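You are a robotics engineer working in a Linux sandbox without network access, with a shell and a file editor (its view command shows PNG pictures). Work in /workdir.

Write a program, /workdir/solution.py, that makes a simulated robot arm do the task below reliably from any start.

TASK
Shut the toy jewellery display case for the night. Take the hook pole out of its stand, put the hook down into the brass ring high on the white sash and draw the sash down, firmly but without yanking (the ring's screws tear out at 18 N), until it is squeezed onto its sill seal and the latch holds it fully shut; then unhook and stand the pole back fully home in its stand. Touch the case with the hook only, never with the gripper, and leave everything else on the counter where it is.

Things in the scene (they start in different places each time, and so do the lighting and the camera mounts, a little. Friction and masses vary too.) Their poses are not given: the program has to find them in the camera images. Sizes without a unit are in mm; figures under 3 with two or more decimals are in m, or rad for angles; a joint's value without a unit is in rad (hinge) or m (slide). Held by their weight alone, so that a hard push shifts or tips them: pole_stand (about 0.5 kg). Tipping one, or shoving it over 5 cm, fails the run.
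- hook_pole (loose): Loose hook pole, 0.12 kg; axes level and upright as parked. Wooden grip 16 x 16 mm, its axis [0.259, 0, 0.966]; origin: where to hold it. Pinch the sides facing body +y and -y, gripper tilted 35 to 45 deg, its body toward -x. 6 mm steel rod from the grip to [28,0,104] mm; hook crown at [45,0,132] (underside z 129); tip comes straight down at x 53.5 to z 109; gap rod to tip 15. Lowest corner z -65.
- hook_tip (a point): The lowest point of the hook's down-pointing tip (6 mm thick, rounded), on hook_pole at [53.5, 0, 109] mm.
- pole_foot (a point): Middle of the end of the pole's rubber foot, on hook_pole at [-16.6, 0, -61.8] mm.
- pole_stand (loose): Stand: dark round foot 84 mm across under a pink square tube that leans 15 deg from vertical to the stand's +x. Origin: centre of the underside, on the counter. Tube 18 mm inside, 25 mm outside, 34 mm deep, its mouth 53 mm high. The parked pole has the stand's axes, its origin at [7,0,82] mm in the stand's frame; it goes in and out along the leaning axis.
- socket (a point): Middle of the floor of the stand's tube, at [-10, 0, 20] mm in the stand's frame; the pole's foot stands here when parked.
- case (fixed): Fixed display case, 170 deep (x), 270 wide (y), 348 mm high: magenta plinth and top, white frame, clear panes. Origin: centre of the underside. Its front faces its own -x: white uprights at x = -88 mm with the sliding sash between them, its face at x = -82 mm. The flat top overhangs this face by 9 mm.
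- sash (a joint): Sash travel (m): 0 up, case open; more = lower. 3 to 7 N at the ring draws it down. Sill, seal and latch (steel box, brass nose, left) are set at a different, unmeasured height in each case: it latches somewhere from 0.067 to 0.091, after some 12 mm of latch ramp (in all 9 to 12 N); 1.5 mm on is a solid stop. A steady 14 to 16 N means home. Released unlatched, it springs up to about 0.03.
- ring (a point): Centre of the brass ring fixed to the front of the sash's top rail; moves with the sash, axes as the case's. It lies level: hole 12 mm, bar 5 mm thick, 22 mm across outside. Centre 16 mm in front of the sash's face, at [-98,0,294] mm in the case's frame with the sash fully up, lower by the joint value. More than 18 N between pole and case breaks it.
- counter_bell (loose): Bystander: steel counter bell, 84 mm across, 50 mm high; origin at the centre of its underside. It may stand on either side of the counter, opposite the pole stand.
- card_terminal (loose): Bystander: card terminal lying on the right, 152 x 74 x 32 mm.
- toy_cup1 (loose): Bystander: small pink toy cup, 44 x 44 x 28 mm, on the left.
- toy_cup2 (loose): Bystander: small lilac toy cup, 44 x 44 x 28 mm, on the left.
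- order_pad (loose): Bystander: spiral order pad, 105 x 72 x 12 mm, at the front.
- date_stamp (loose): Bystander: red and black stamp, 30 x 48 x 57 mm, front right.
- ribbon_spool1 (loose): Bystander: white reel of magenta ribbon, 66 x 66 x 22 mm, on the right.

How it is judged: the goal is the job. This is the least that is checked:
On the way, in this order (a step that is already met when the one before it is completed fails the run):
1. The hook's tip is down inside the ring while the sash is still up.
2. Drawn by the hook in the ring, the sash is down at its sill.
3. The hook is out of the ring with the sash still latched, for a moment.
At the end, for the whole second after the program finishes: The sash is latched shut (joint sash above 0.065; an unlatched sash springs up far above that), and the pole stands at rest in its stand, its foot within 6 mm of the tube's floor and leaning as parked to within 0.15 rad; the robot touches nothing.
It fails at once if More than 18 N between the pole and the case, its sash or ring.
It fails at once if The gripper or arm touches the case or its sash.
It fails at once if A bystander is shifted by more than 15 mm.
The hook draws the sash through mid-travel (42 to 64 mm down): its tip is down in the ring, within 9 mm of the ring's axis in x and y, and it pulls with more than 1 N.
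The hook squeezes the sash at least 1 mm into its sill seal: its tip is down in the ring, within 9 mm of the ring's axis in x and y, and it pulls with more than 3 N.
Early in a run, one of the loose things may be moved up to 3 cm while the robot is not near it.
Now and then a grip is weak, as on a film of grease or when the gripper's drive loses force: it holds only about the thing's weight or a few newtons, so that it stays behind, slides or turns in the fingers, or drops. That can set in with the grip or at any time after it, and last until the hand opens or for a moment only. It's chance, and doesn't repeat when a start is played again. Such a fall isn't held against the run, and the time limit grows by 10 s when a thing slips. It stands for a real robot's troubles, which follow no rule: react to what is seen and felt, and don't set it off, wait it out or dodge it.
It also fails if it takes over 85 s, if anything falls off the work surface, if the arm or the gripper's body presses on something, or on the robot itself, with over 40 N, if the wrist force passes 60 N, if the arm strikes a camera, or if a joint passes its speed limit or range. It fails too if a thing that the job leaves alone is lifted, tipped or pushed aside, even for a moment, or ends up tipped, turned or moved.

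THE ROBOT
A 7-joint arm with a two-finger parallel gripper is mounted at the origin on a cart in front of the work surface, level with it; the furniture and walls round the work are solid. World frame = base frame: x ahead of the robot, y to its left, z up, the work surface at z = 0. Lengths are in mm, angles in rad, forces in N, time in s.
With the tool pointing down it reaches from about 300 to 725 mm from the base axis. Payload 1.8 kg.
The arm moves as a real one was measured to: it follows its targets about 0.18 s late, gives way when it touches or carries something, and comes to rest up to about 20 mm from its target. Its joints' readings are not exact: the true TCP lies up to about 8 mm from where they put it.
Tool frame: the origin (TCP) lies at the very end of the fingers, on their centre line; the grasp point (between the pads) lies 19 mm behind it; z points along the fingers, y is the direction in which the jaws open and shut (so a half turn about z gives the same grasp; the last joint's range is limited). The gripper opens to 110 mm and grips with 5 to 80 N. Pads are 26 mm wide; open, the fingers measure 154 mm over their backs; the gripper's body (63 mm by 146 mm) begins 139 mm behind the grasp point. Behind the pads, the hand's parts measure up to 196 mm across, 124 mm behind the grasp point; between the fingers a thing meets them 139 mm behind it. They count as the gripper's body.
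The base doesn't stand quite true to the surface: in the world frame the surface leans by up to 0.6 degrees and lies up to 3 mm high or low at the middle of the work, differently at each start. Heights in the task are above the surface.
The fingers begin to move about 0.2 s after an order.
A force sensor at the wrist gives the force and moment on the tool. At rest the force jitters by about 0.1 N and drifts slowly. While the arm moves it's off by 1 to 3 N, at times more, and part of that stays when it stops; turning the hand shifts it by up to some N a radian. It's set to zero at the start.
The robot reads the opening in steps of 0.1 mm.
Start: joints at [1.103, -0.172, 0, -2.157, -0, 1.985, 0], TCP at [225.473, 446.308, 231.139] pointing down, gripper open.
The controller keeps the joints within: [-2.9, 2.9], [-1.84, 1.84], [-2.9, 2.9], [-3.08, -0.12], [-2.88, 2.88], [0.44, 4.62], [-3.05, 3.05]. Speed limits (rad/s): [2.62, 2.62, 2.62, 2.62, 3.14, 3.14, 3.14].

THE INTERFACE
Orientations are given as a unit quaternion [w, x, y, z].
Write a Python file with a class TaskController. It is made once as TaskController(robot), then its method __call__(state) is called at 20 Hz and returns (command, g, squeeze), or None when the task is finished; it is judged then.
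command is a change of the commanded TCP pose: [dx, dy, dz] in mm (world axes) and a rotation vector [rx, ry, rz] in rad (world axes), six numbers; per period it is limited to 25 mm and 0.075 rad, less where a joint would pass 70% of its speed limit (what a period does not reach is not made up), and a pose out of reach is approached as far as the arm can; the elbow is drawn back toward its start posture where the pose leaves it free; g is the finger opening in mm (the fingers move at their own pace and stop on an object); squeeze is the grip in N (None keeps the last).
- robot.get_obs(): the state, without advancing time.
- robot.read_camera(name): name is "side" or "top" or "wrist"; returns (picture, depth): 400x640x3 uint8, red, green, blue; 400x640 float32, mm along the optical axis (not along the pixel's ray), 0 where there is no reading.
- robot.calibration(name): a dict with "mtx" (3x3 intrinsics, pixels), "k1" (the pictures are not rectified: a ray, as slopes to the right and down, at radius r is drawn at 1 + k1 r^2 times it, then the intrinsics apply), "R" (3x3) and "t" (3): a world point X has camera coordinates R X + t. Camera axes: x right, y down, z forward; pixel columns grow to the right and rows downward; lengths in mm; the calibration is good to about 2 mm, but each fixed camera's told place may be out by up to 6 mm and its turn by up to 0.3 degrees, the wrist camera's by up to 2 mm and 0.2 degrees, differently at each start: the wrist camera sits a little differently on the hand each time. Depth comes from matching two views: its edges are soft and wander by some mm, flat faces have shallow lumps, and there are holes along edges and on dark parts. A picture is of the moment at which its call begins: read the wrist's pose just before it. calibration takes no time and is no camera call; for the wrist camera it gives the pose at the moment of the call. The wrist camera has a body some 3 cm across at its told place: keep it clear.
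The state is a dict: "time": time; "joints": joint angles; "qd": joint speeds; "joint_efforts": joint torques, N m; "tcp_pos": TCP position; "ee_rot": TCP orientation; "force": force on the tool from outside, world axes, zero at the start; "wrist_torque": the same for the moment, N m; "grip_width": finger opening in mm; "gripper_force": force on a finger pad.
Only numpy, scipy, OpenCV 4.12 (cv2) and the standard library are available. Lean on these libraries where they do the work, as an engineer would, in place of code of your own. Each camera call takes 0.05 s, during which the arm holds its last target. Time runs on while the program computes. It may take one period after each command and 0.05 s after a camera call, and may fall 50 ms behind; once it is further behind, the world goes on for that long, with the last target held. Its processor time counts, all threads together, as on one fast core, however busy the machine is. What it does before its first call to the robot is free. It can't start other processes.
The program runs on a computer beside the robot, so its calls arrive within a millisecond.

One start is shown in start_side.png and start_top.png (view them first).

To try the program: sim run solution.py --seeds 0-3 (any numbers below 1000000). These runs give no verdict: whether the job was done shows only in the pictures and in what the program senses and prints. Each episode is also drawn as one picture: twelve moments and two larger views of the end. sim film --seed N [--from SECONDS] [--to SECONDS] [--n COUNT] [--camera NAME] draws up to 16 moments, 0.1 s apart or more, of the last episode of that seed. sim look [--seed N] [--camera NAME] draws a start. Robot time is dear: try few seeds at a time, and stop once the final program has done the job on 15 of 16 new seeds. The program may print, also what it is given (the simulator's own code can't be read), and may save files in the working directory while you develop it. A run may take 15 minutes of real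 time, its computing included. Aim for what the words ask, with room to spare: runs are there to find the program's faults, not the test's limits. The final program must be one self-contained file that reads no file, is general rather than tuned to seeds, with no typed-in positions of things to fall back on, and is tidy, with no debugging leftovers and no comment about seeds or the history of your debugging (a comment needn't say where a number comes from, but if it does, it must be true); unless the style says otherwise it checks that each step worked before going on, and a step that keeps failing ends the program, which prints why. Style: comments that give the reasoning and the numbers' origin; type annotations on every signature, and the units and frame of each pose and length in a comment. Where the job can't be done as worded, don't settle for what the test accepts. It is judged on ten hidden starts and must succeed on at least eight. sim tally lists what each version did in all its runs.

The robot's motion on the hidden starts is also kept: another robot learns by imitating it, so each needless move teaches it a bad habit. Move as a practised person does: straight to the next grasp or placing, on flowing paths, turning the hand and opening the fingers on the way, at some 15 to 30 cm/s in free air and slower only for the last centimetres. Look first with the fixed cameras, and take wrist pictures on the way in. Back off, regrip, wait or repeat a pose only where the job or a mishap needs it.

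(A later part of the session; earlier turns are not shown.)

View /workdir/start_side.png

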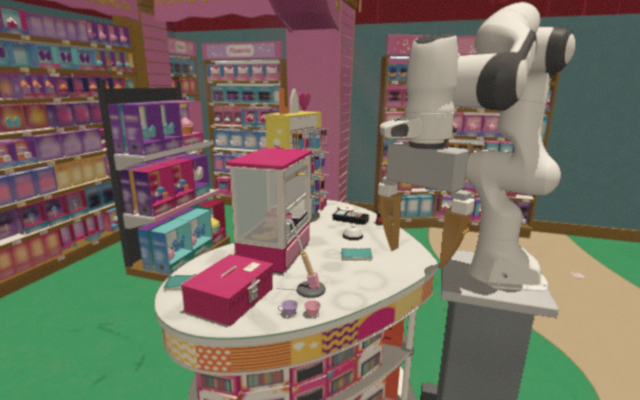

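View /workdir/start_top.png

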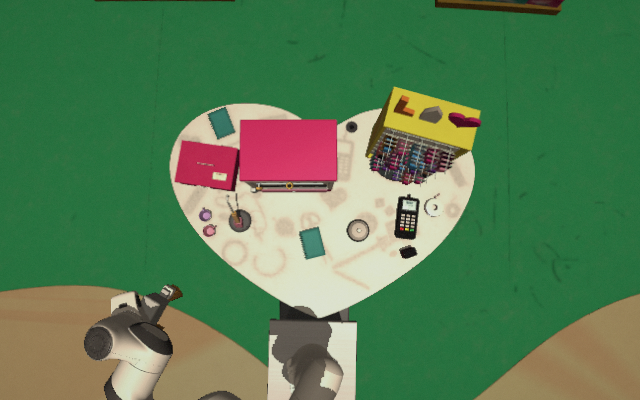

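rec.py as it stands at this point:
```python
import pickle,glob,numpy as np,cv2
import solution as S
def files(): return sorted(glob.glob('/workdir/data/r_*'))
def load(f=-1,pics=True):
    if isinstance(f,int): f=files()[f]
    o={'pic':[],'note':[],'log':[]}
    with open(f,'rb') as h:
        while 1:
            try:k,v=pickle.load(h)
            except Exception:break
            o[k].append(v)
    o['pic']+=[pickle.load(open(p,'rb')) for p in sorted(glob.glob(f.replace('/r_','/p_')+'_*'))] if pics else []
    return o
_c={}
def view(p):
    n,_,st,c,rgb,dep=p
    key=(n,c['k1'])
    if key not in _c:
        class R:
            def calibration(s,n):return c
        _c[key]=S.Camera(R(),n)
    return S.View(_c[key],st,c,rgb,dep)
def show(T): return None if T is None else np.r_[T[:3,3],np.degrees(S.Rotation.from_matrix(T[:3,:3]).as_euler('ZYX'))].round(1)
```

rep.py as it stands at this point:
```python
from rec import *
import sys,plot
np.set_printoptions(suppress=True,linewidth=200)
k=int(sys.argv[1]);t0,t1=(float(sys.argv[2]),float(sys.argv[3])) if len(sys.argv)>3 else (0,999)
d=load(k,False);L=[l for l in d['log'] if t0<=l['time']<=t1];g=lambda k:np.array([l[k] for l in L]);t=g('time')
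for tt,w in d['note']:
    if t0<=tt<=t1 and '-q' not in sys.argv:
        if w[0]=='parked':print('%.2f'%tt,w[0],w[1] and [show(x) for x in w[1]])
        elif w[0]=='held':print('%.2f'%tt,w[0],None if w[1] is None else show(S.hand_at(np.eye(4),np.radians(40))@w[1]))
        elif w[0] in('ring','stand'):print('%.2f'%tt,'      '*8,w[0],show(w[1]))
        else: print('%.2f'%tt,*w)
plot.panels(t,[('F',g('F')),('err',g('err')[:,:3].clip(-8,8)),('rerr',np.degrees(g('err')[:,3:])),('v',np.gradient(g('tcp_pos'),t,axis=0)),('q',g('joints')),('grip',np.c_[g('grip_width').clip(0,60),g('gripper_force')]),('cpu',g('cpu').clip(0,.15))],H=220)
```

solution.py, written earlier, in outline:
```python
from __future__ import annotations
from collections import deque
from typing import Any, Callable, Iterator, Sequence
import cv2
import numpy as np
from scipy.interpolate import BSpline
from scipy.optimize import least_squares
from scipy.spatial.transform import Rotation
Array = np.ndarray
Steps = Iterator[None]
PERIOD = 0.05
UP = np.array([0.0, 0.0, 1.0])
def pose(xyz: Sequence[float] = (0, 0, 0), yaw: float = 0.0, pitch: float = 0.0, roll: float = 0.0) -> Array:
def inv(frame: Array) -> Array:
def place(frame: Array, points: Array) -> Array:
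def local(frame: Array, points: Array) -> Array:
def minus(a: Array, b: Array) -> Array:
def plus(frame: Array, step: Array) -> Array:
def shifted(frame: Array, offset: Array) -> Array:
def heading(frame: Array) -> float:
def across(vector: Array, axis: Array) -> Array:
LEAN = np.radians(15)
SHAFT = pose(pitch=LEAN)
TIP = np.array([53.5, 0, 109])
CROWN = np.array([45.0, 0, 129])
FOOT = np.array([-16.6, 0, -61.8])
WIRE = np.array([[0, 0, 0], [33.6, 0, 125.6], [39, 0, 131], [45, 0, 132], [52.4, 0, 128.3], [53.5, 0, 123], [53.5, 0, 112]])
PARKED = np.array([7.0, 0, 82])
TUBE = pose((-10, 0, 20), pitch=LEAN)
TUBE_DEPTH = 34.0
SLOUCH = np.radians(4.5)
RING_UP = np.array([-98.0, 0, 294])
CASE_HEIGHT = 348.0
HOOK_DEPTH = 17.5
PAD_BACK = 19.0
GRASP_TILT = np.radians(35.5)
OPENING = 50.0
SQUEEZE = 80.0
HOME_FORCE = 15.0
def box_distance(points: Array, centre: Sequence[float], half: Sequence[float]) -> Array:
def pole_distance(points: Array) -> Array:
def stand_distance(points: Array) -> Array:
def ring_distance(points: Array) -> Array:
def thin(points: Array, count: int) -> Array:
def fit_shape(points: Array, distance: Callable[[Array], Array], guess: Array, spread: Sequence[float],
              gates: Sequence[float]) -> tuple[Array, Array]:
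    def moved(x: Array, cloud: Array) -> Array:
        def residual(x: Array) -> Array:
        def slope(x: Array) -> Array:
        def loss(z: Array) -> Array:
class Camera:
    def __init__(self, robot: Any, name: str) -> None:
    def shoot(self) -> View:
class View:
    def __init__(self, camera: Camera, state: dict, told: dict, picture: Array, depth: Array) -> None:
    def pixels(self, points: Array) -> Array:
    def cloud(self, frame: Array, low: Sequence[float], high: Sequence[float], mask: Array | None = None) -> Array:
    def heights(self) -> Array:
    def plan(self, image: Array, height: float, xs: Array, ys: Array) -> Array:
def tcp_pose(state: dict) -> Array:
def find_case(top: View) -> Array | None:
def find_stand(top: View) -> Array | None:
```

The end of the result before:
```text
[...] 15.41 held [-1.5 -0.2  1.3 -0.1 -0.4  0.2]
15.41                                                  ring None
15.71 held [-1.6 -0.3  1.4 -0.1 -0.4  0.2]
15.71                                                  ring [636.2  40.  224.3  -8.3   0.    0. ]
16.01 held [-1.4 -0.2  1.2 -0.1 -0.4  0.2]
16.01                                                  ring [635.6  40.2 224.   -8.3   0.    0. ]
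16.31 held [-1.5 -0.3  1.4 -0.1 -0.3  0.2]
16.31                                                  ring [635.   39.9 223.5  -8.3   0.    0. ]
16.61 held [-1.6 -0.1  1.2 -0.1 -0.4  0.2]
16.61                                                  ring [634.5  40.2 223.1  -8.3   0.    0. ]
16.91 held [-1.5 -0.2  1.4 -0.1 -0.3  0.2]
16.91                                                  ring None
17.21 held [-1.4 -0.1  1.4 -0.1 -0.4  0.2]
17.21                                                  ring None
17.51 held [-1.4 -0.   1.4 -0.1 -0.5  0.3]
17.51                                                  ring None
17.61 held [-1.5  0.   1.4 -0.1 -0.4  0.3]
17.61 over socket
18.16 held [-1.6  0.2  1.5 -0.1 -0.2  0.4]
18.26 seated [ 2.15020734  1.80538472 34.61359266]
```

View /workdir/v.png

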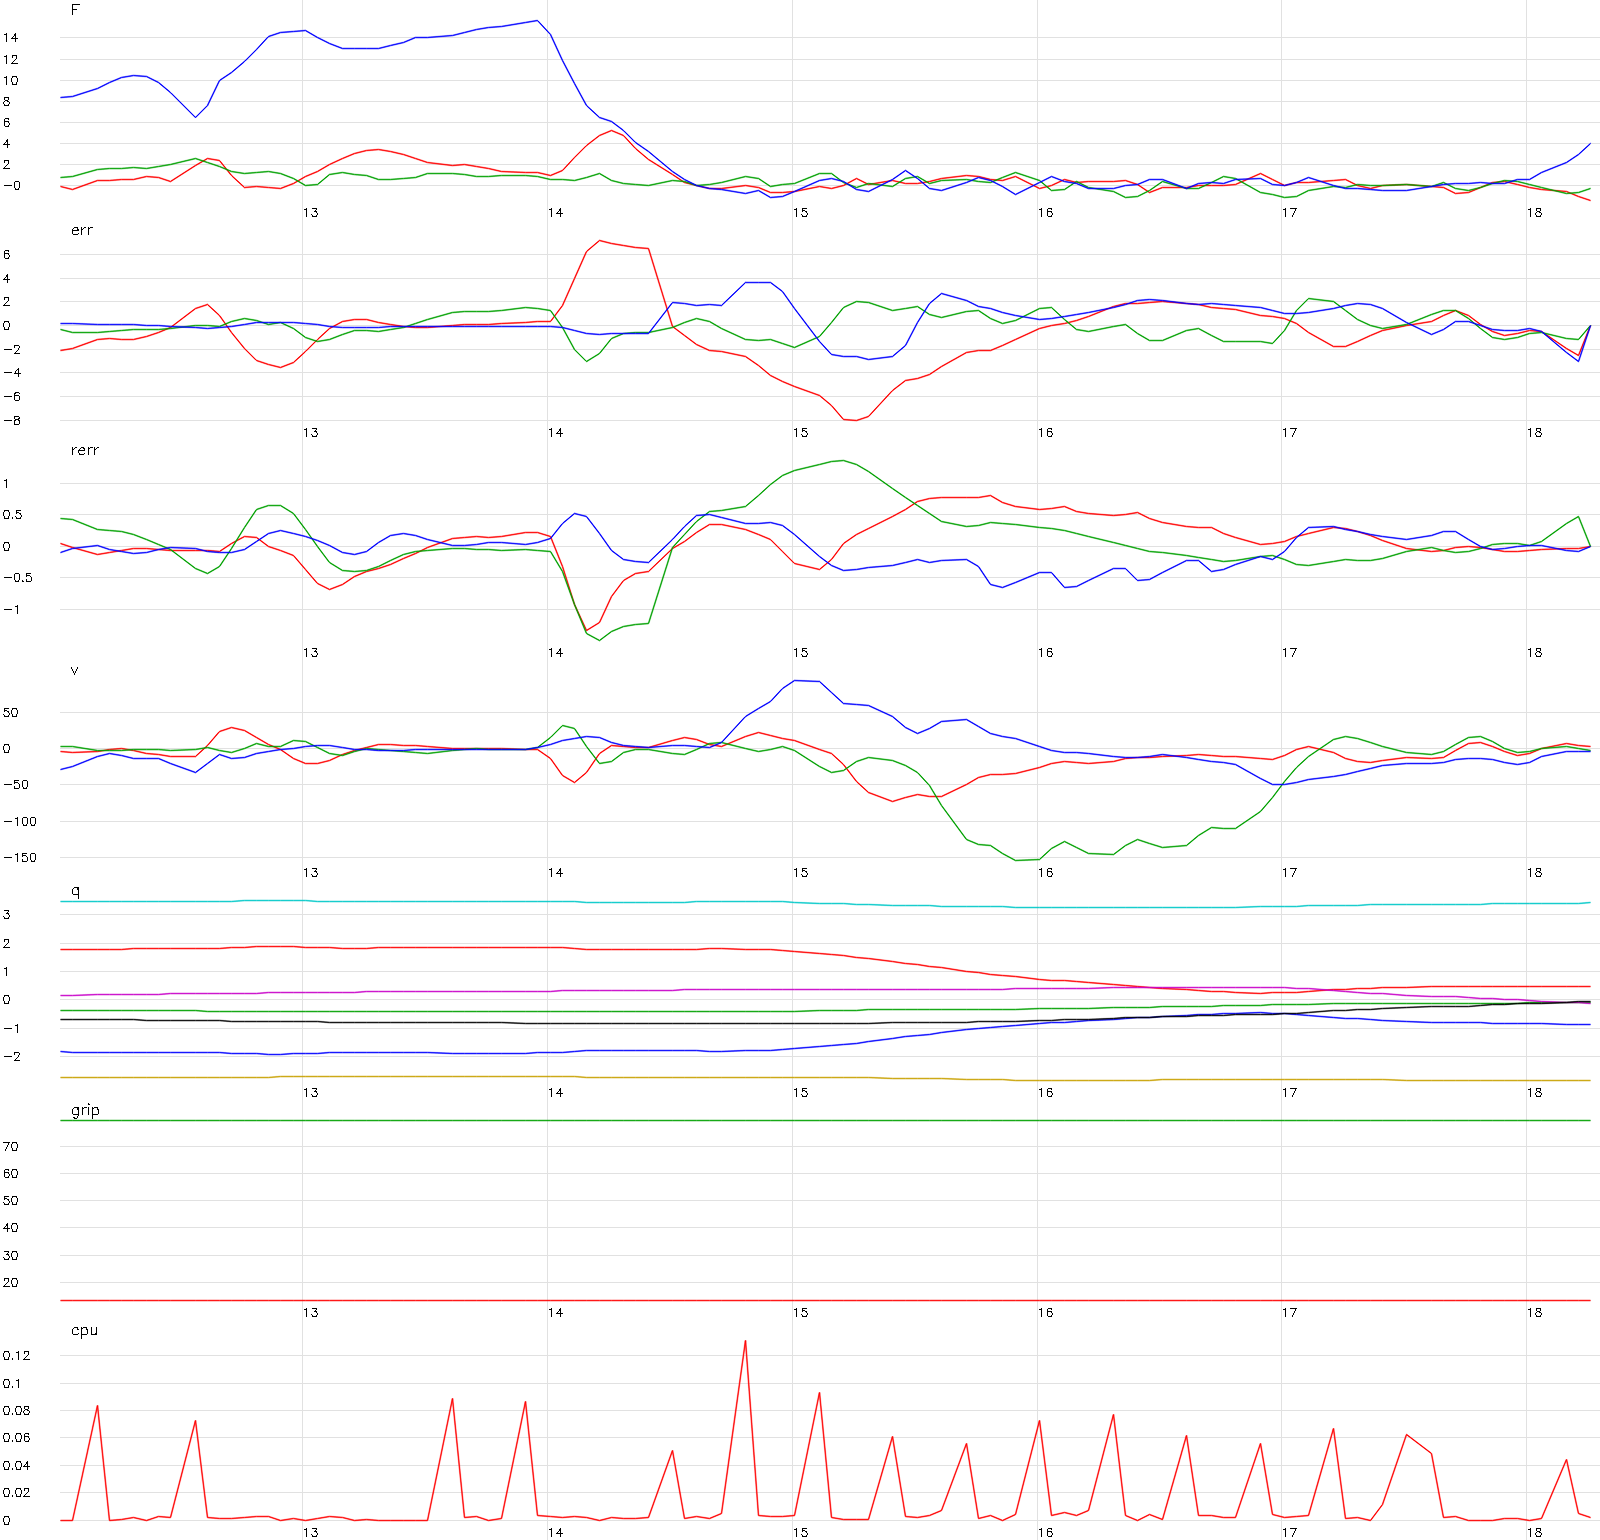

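```bash
cd /workdir; cat > sheet.py <<'E'
from rec import *
import sys
def sheet(k,t0,t1,crop=(0,640,0,400),z=1,cols=3,cam='wrist',step=1):
    o=[]
    for n,_,st,c,rgb,dep in [p for p in load(k)['pic'] if p[0]==cam and t0<=p[2]['time']<=t1][::step]:
        im=cv2.resize(rgb[crop[2]:crop[3],crop[0]:crop[1],::-1],None,fx=z,fy=z,interpolation=cv2.INTER_CUBIC);cv2.putText(im,'%.2f'%st['time'],(5,20),0,.6,(0,255,255),2);o.append(im)
    while len(o)%cols:o.append(o[0]*0)
    return np.vstack([np.hstack(o[i:i+cols]) for i in range(0,len(o),cols)])
if __name__=='__main__': cv2.imwrite(sys.argv[2] if len(sys.argv)>2 else 'v.png',eval('sheet(%s)'%sys.argv[1]))
E
python3 sheet.py "-2,15,19"; python3 rep.py -1 ; cp v.png v3.png; python3 sheet.py "-2,15,19"; python3 sheet.py "-1,4.8,19" v2.png
```

View /workdir/v.png

View /workdir/v2.png

```text
0.38 parked None
0.68 parked None
0.97 parked [array([523.2, 252.3,  93.5,   9.4,   3.5,   0.3]), array([512.9, 249.6,  12. ,   9.4,  -0.6,  -0.1])]
1.27 parked [array([521.8, 250.1,  92.8,  11.8,   3.9,   0.2]), array([511.2, 248.5,  11.3,  11.8,  -0.7,  -0.5])]
1.57 parked [array([520.2, 249.6,  92.5,  11.7,   4.5,   0.2]), array([510.5, 247.4,  10.2,  11.7,  -0.5,  -0.1])]
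1.88 parked [array([518.6, 248.5,  91.4,  12.6,   4.4,  -0.1]), array([508.7, 245.7,   9.5,  12.6,  -0.5,  -0.5])]
2.17 parked [array([516.3, 250.2,  91. ,  10.2,   4.6,  -0.3]), array([506.2, 248.3,   9.2,  10.3,  -0.5,  -0.3])]
2.48 parked [array([514.6, 250.9,  90.5,  11.4,   4.7,  -0.1]), array([504.1, 249.6,   8.7,  11.4,  -0.3,  -0.3])]
2.77 parked [array([513.5, 251.8,  89.8,   9.7,   4.8,  -0.3]), array([503.1, 248.6,   8. ,   9.7,  -0.3,   0. ])]
3.08 parked [array([513.3, 250.2,  89.5,  12. ,   4.8,  -0.1]), array([502.9, 247.4,   7.9,  12.1,   0.1,  -0.5])]
3.38 parked [array([513.1, 250.6,  89.3,  11.3,   4.9,  -0.1]), array([502.9, 247.2,   7.6,  11.3,  -0.2,  -0.4])]
3.67 parked [array([512.9, 250. ,  89.4,  11.3,   5. ,  -0.1]), array([502.3, 248.3,   7.6,  11.3,  -0.1,  -0.3])]
4.74 parked [array([513. , 249.9,  89.4,  11.6,   5. ,  -0.1]), array([502.3, 248.4,   7.6,  11.6,   0. ,  -0.4])]
5.20 held [-0.4 -0.2 -0.1  0.3  0.4 -0.1]
5.20 grasped 13.35
5.20 pull_yaw -0.29788220679386884 0.05118364360499703 -0.03446902767278657
5.50 held [-0.2 -0.3 -1.5  0.3  0.6 -0.1]
5.50                                                  ring None
5.80 held [ -8.4   0.1 -10.1   0.3   3.2  -0.2]
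5.80                                                  ring None
6.10 held None
```

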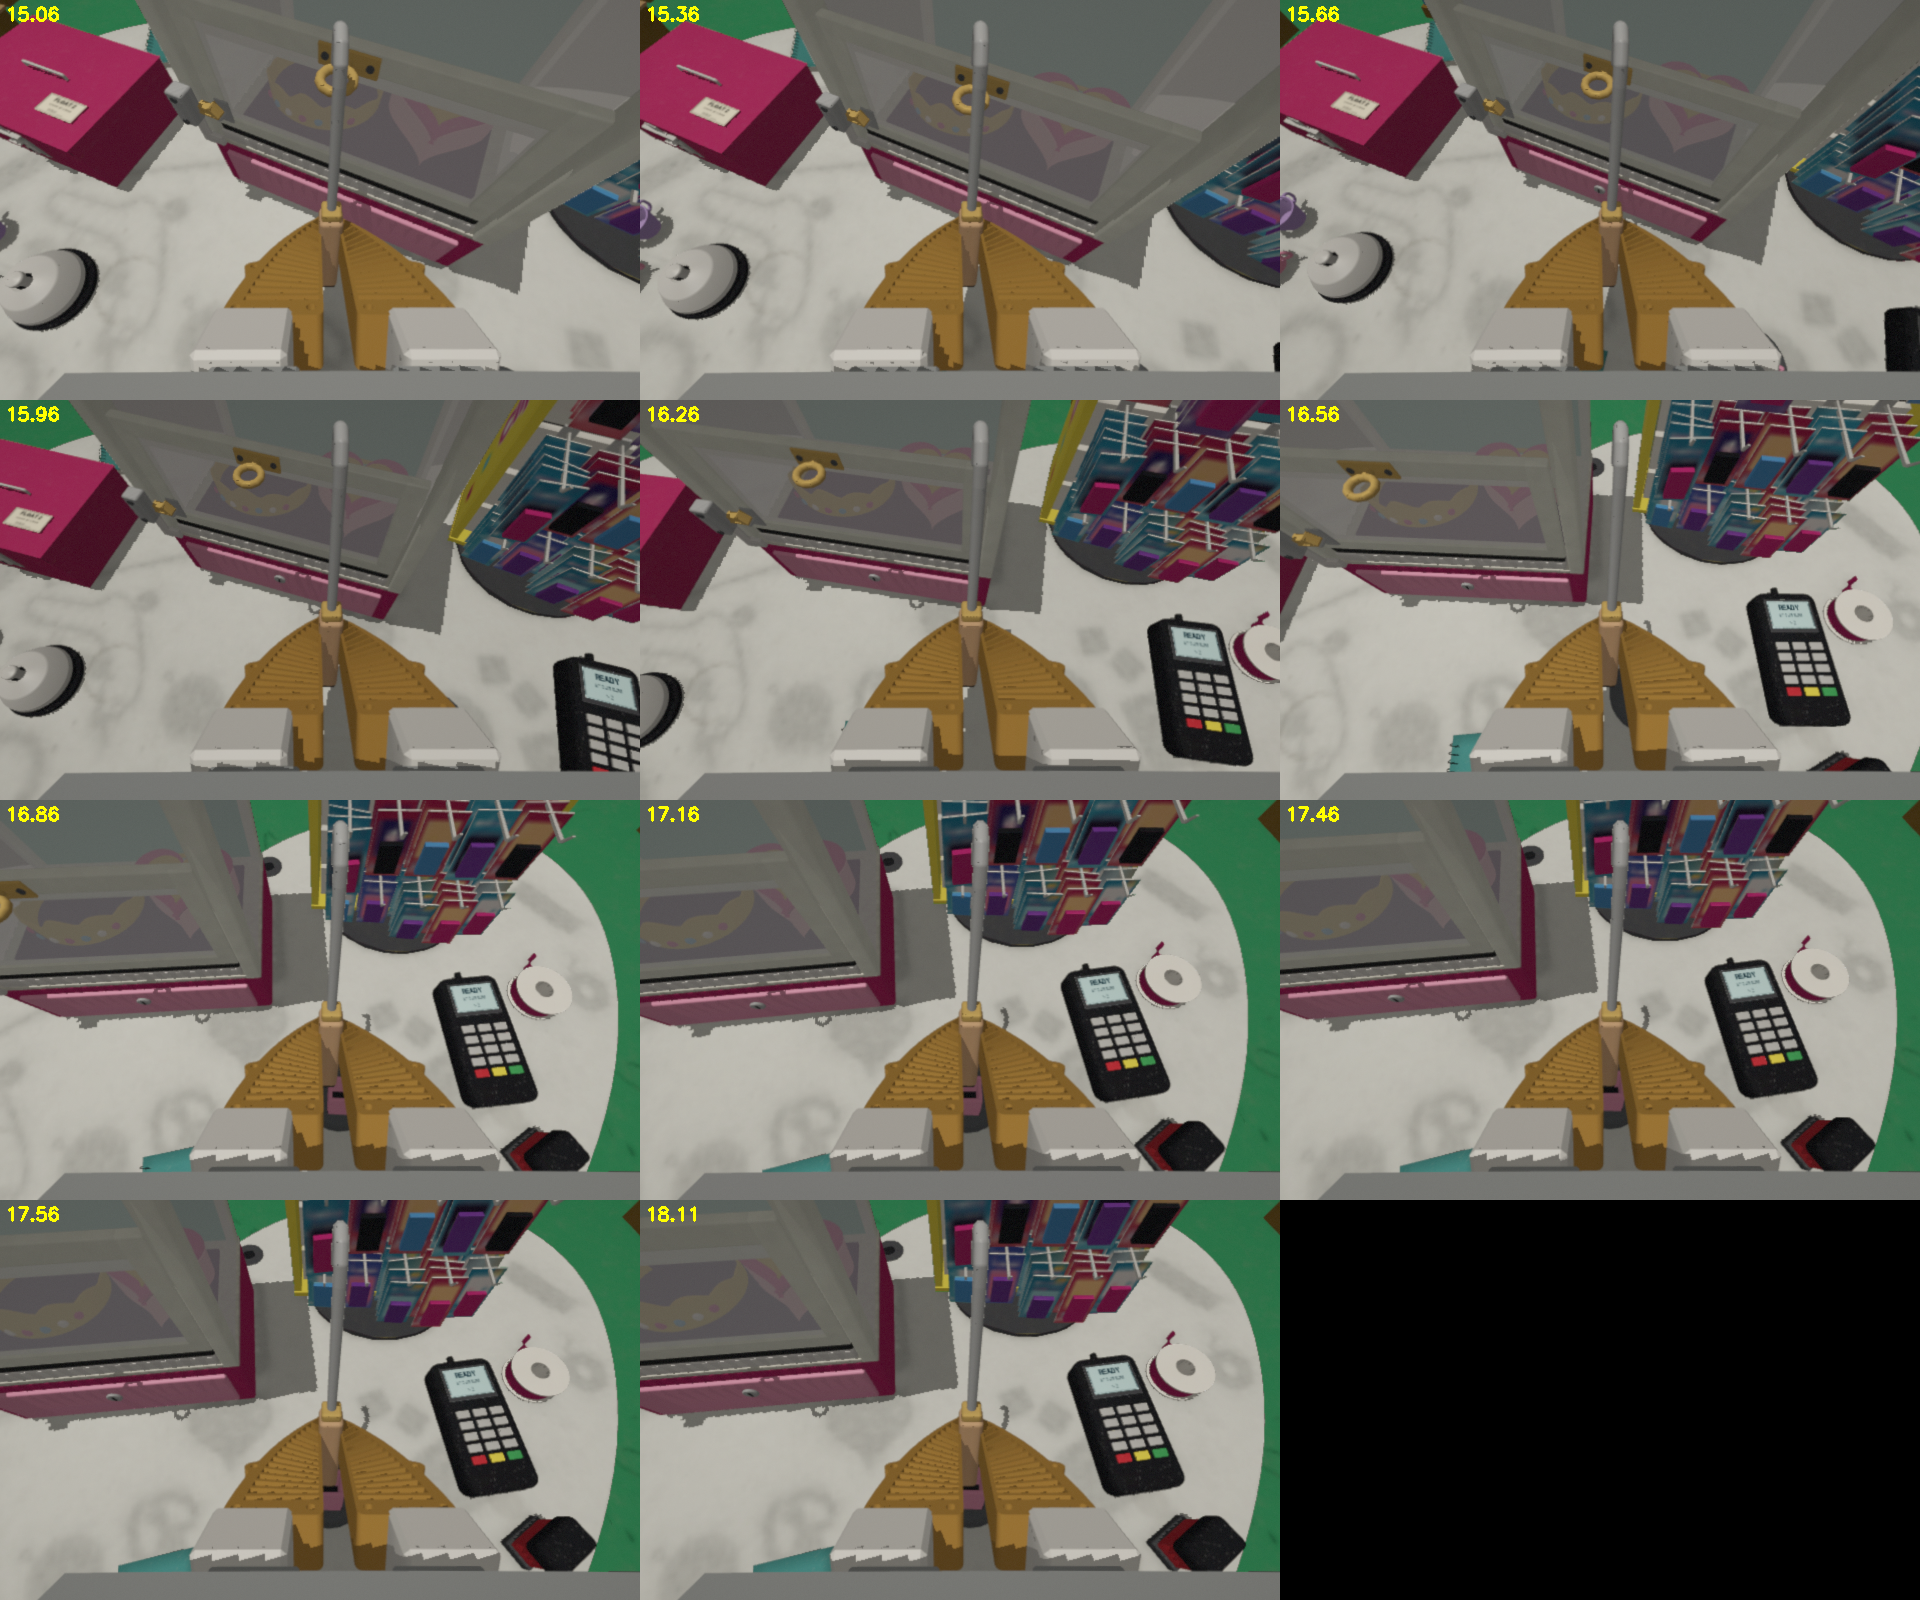

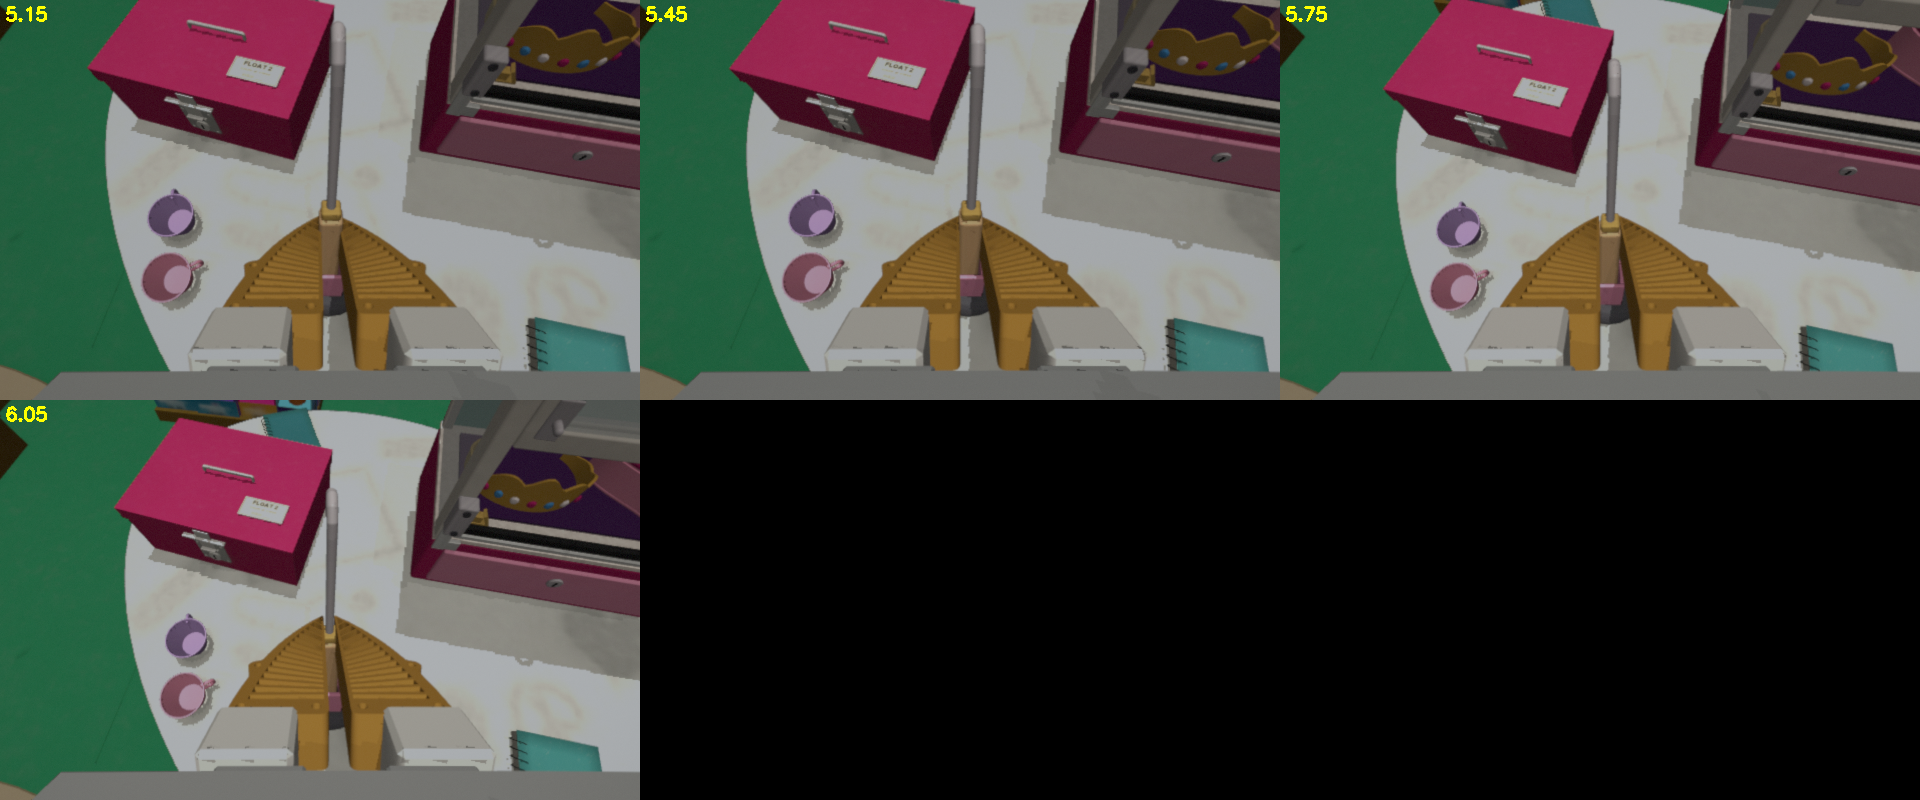

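```bash
cd /workdir; python3 - <<'E'
from rec import *
d=load(-2);o=[]
for p in d['pic']:
    t=p[2]['time']
    if p[0]=='wrist' and (6<t<7.4 or 16.8<t):
        rgb,dep=p[4:];v=view(p);z=v.heights()
        a=np.clip(rgb[255:345,308:358,::-1].astype(float)*1.8,0,255).astype('u1');b=cv2.applyColorMap(np.clip(z[255:345,308:358]/110*255,0,255).astype('u1'),cv2.COLORMAP_TURBO);b[dep[255:345,308:358]==0]=0
        im=cv2.resize(np.vstack([a,b]),None,fx=5,fy=5,interpolation=cv2.INTER_NEAREST);cv2.putText(im,'%.2f'%t,(5,20),0,.6,(0,255,255),2);o.append(im)
print(len(o));cv2.imwrite('v.png',np.hstack(o[-8:]))
E
```

View /workdir/v.png

View /workdir/v3.png

```text
9
```

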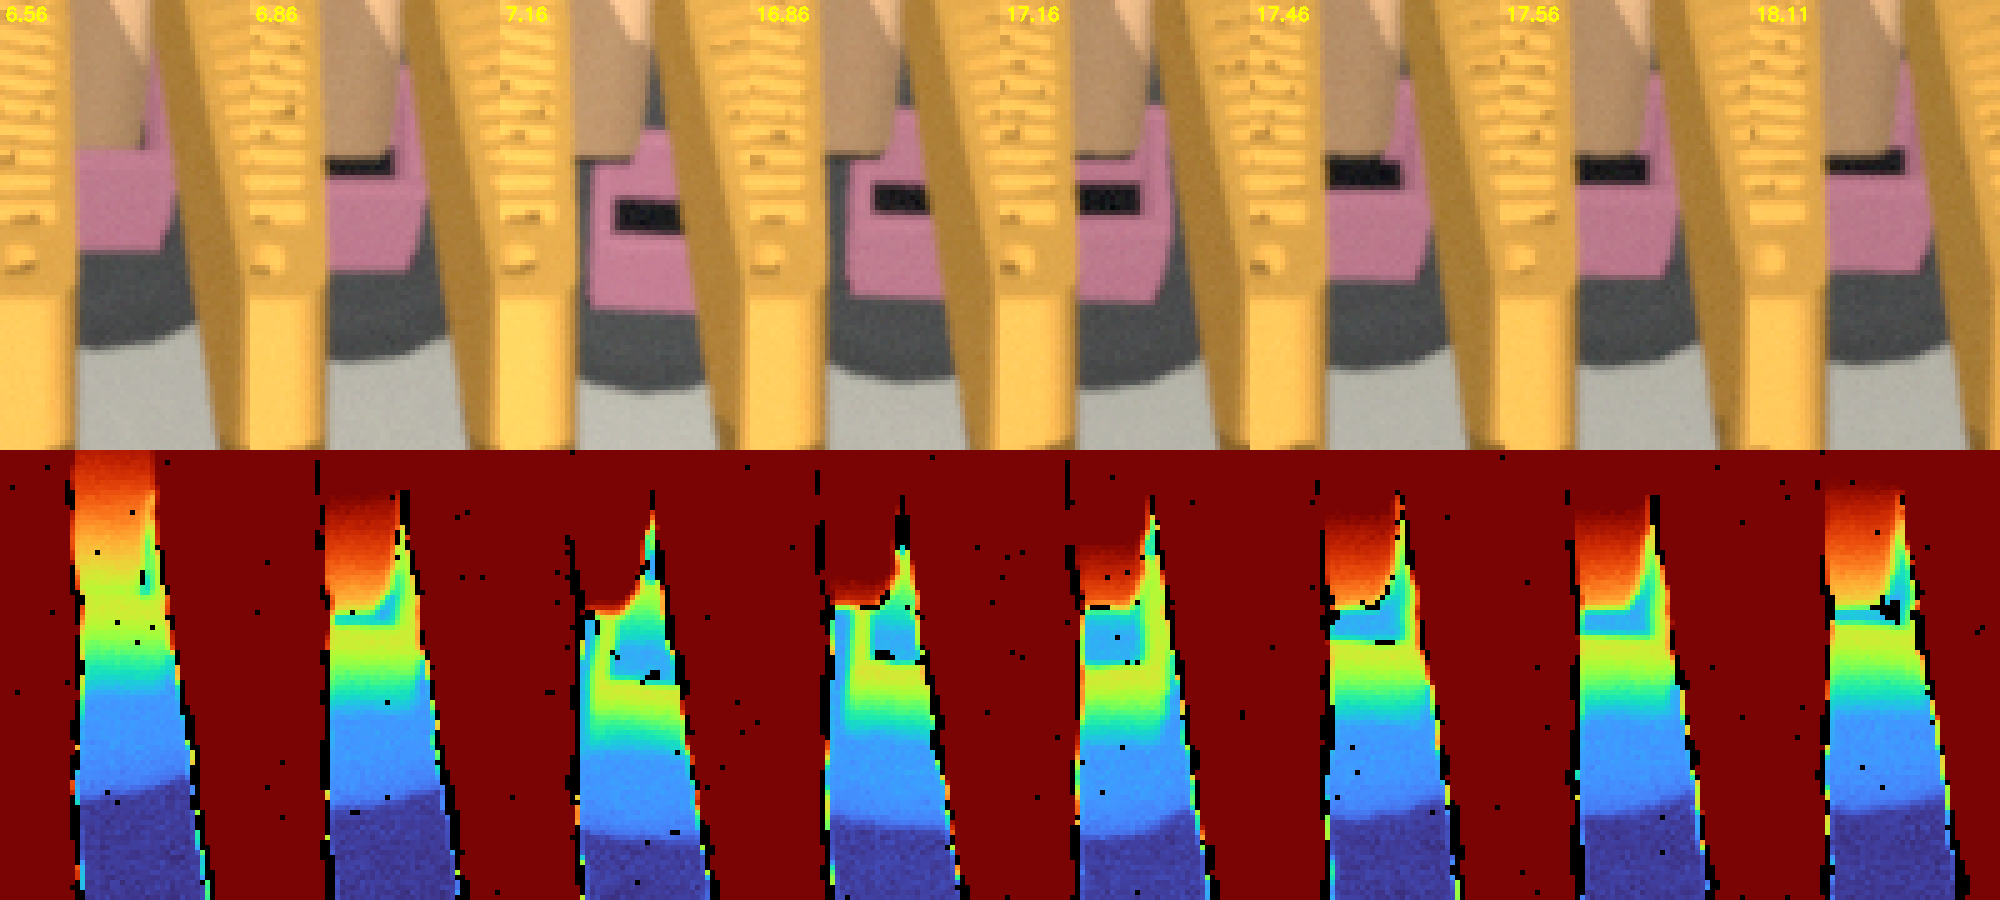

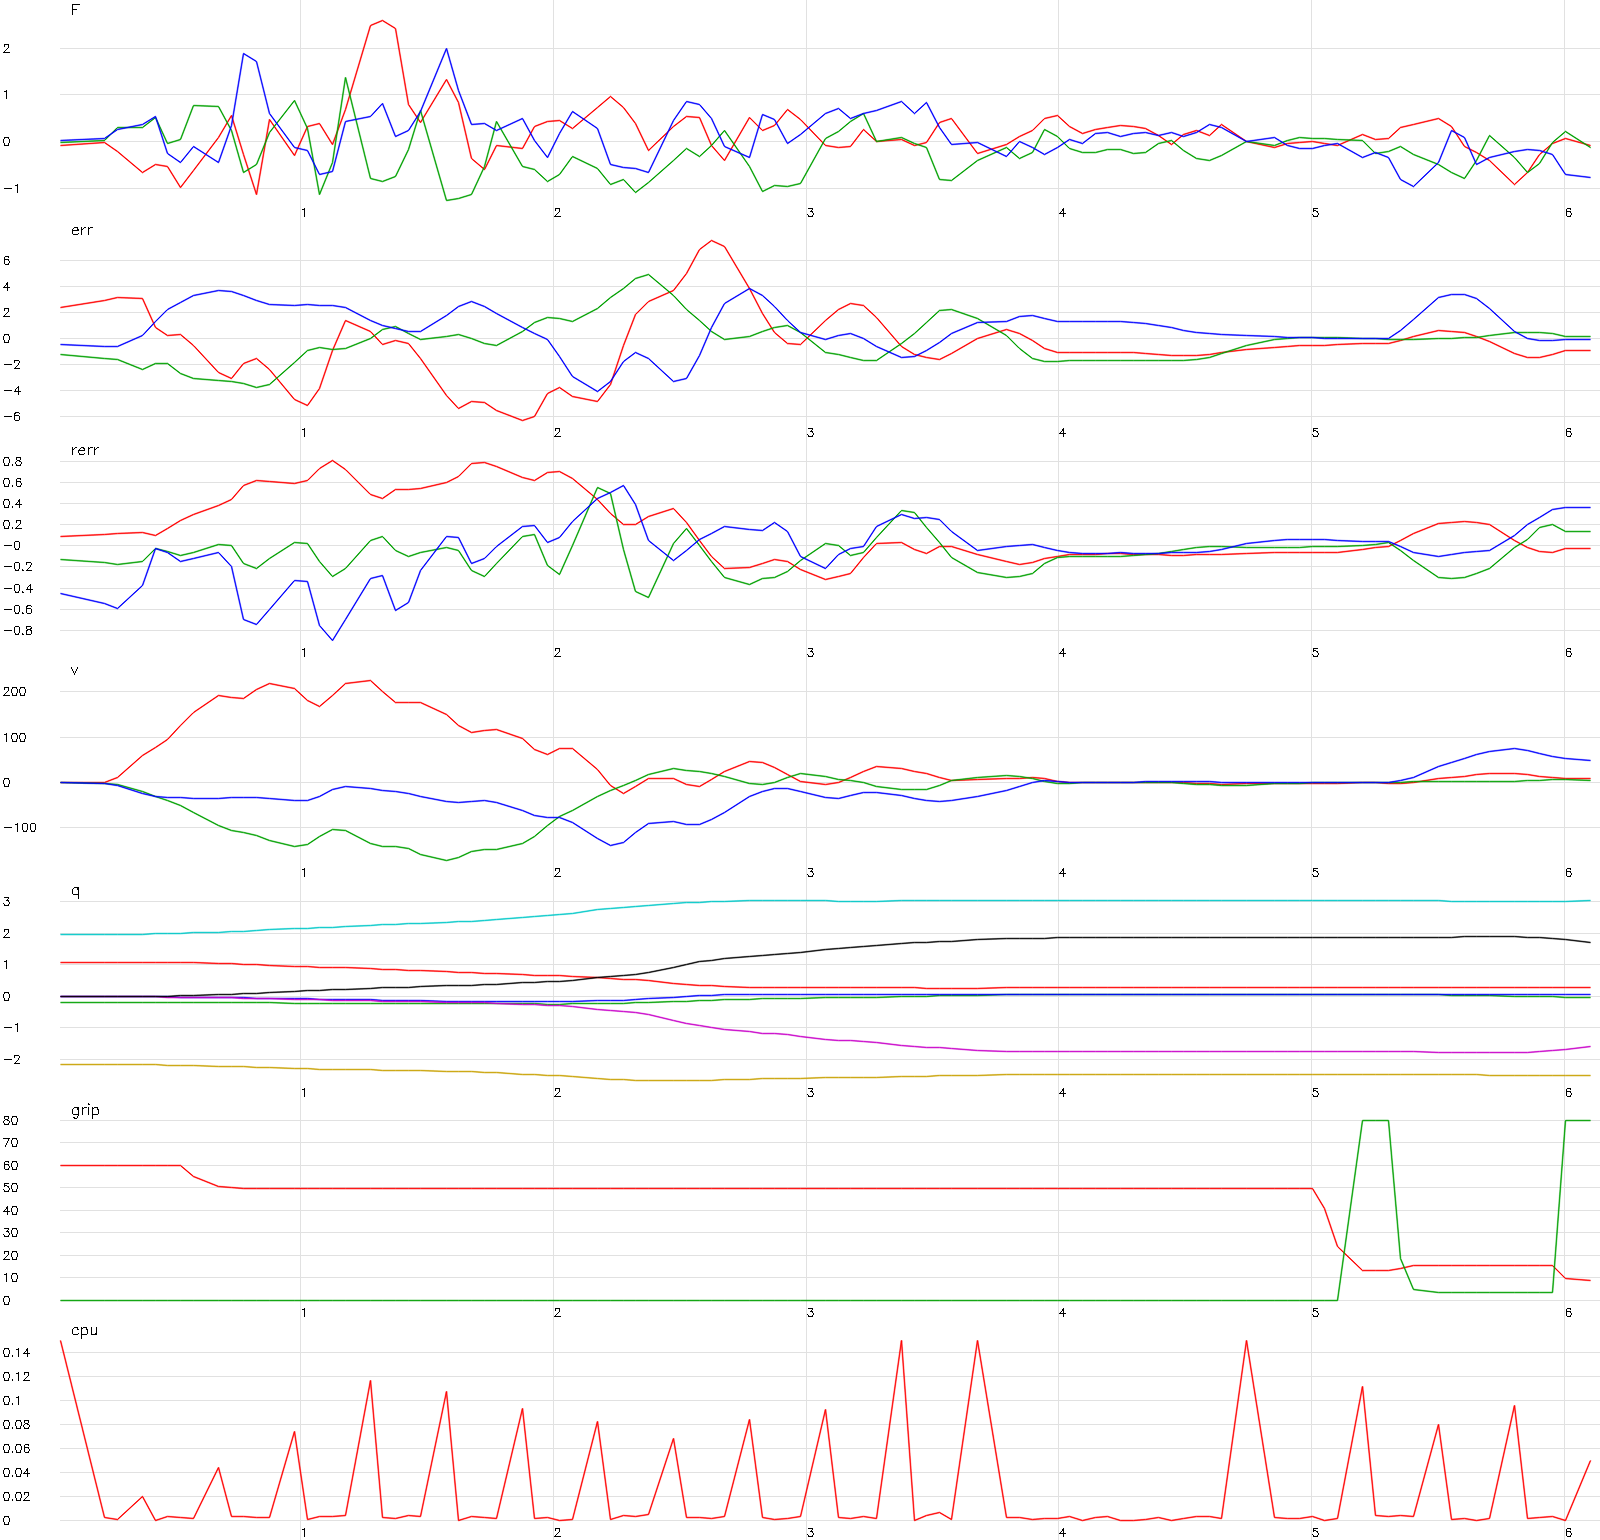

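```bash
cd /workdir; cat > t10.py <<'E'
from rec import *
from solution import *
import sys
np.set_printoptions(suppress=True,linewidth=200)
DISC_TOP=15.0
def find_mouth(view,stand,reach=14,dbg=None):
    zoom=4;half=30
    tube=stand@TUBE;mouth=place(tube,(0,0,TUBE_DEPTH));centre=np.round(view.pixels(mouth)).astype(int)
    if not (half+reach<=centre[0]<640-half-reach and half+reach<=centre[1]<400-half-reach): return None
    corner=centre-half
    square=np.array([[1,1,0],[1,-1,0],[-1,-1,0],[-1,1,0.]])
    def drawn(points):
        uv=(view.pixels(place(tube,points))-corner+.5)*zoom-.5
        return cv2.fillConvexPoly(np.zeros((2*half*zoom,)*2,np.uint8),cv2.convexHull(np.round(uv*16).astype(np.int32)),1,shift=4)
    base=12.5*square;base[:,2]=(DISC_TOP-20+base[:,0]*np.sin(LEAN))/np.cos(LEAN)
    model=drawn(np.vstack([12.5*square+(0,0,34),base]))&~(drawn(9*square)&drawn(9*square+(0,0,34)))
    model=cv2.GaussianBlur(model.astype(np.float32),(0,0),.6*zoom)
    win=np.s_[corner[1]:corner[1]+2*half,corner[0]:corner[0]+2*half]
    r,g,b=cv2.split(view.picture[win].astype(np.float32));hue,sat,val=cv2.split(view.hsv[win])
    pink=(hue>150)&(sat>50)&(val>30)
    hidden=(hue>5)&(hue<35)&(sat>70)&(val>25)
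    seen=cv2.erode((~hidden).astype(np.uint8),np.ones((3,3),np.uint8))
    if (pink&(seen>0)).sum()<60: return None
    level=r+b-2*g;ref=np.percentile(level[pink&(seen>0)],40);level=np.clip(level/ref,0,1)
    big=lambda im,i:cv2.resize(im.astype(np.float32),None,fx=zoom,fy=zoom,interpolation=i)
    pad=reach*zoom
    cost=cv2.matchTemplate(np.pad(model,pad),big(level,cv2.INTER_LINEAR),cv2.TM_SQDIFF,mask=big(seen,cv2.INTER_NEAREST))/zoom**2
    best,_,at,_=cv2.minMaxLoc(cost);sh=(pad-np.array(at))/zoom
    step=np.array([view.pixels(mouth+stand[:3,k])-view.pixels(mouth) for k in (0,1)]).T
    d=np.linalg.solve(step,sh)
    j,i=at;c=lambda a,b:cost[np.clip(i+a,0,2*pad),np.clip(j+b,0,2*pad)]-best
    if dbg is not None: dbg.append(np.vstack([big(view.picture[win][...,::-1],0).clip(0,255)*1.5,np.dstack([big(level,0),np.pad(model,pad)[i:i+240,j:j+240],1-big(seen,0)])*255]))
    print('   cost',round(best,1),(pink&(seen>0)).sum(),np.round([c(8,0),c(-8,0),c(0,8),c(0,-8)],1),end=' ')
    return stand@pose((*d,0))
if __name__=='__main__':
  d=load(int(sys.argv[1]));st=[w[1][1] for t,w in d['note'] if w[0]=='parked' and w[1] and t<8][-1];dbg=[];H=[(t,w[1]) for t,w in d['note'] if w[0]=='held' and w[1] is not None]
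  for p in d['pic']:
    t=p[2]['time']
    if p[0]=='wrist' and t>3:
        v=view(p);m=find_mouth(v,st,dbg=dbg)
        if m is not None:
            h=min(H,key=lambda x:abs(x[0]-t-.05))[1];print('%.2f'%t,local(st,m[:3,3]).round(2),'foot',local(m@TUBE,place(v.tcp@h,FOOT)).round(1))
  cv2.imwrite('v.png',np.hstack(dbg[-8:]))
E
python3 t10.py -2
```

View /workdir/v.png

```text
   cost 4.0 292 [15.9 21.8 52.7 44.6] 3.03 [ 3.77 -7.34 -0.  ] foot [-100.6   54.6  102.9]
   cost 12.4 373 [26.7 39.  64.4 63.4] 3.33 [ 1.99 -6.69  0.  ] foot [-75.7  11.8  88.9]
   cost 7.5 496 [32.2 46.1 75.4 91.6] 3.63 [ 1.02 -5.04 -0.  ] foot [-50.6  -5.6  59.4]
   cost 12.8 668 [34.1 42.8 89.8 89.4] 3.93 [ 0.94 -3.08  0.  ] foot [-34.6   3.5  27.4]
   cost 9.8 736 [ 38.6  27.6 109.   92.4] 4.23 [ 0.7  -2.48 -0.  ] foot [-23.8  -5.1  19.2]
   cost 16.2 755 [ 30.   37.4 105.5  93.4] 4.53 [ 0.02 -2.22  0.  ] foot [-18.   1.  17.]
   cost 10.7 761 [ 48.3  30.7 105.8  96. ] 4.83 [-0.   -1.95  0.  ] foot [-14.   -1.3  12.2]
   cost 12.1 798 [ 48.1  28.   94.9 108.6] 5.13 [-0.   -1.91  0.  ] foot [-8.7  0.6  9.1]
   cost 8.2 799 [ 60.6  16.6 113.6  91.8] 5.48 [ 0.01 -1.65  0.  ] foot [-3.6 -1.7  2.8]
   cost 0.3 292 [20.6 10.5  7.3  1. ] 5.96 [-0.6  -2.84 -0.  ] foot [-0.4 -0.7  1.2]
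   cost 0.2 307 [25.7 13.8  6.1  0.1] 6.26 [-0.4  -2.44  0.  ] foot [-0.6  0.2  2.2]
   cost 0.6 341 [27.2 11.4 13.8  6.7] 6.56 [-0.21 -2.78  0.  ] foot [ 1.5  0.5 18.2]
   cost 3.2 392 [27.1 32.  24.9 14.3] 6.86 [ 0.44 -2.99  0.  ] foot [-1.5  1.8 39. ]
   cost 4.8 509 [47.8 54.5 26.4 39.1] 7.16 [ 0.91 -4.59 -0.  ] foot [-3.6 14.9 76.2]
   cost 5.2 439 [38.9 45.8 39.5 32.7] 16.86 [ 1.86 -4.72 -0.  ] foot [-4.5 15.3 67.4]
   cost 4.1 463 [45.3 41.4 46.1 22. ] 17.16 [ 1.58 -4.33  0.  ] foot [ 0.5  2.2 55.1]
   cost 2.3 405 [35.8 44.5 19.8 10.2] 17.46 [ 1.35 -3.29  0.  ] foot [-0.9  3.7 45.3]
   cost 3.6 408 [32.3 39.5 21.2 12.2] 17.56 [ 1.12 -3.26 -0.  ] foot [-1.3  3.1 43.3]
   cost 2.7 412 [33.8 38.5 15.4  7.8] 18.11 [ 0.66 -2.49  0.  ] foot [-0.2  4.  34.9]
[ WARN:0@13.690] global loadsave.cpp:1063 imwrite_ Unsupported depth image for selected encoder is fallbacked to CV_8U.
```

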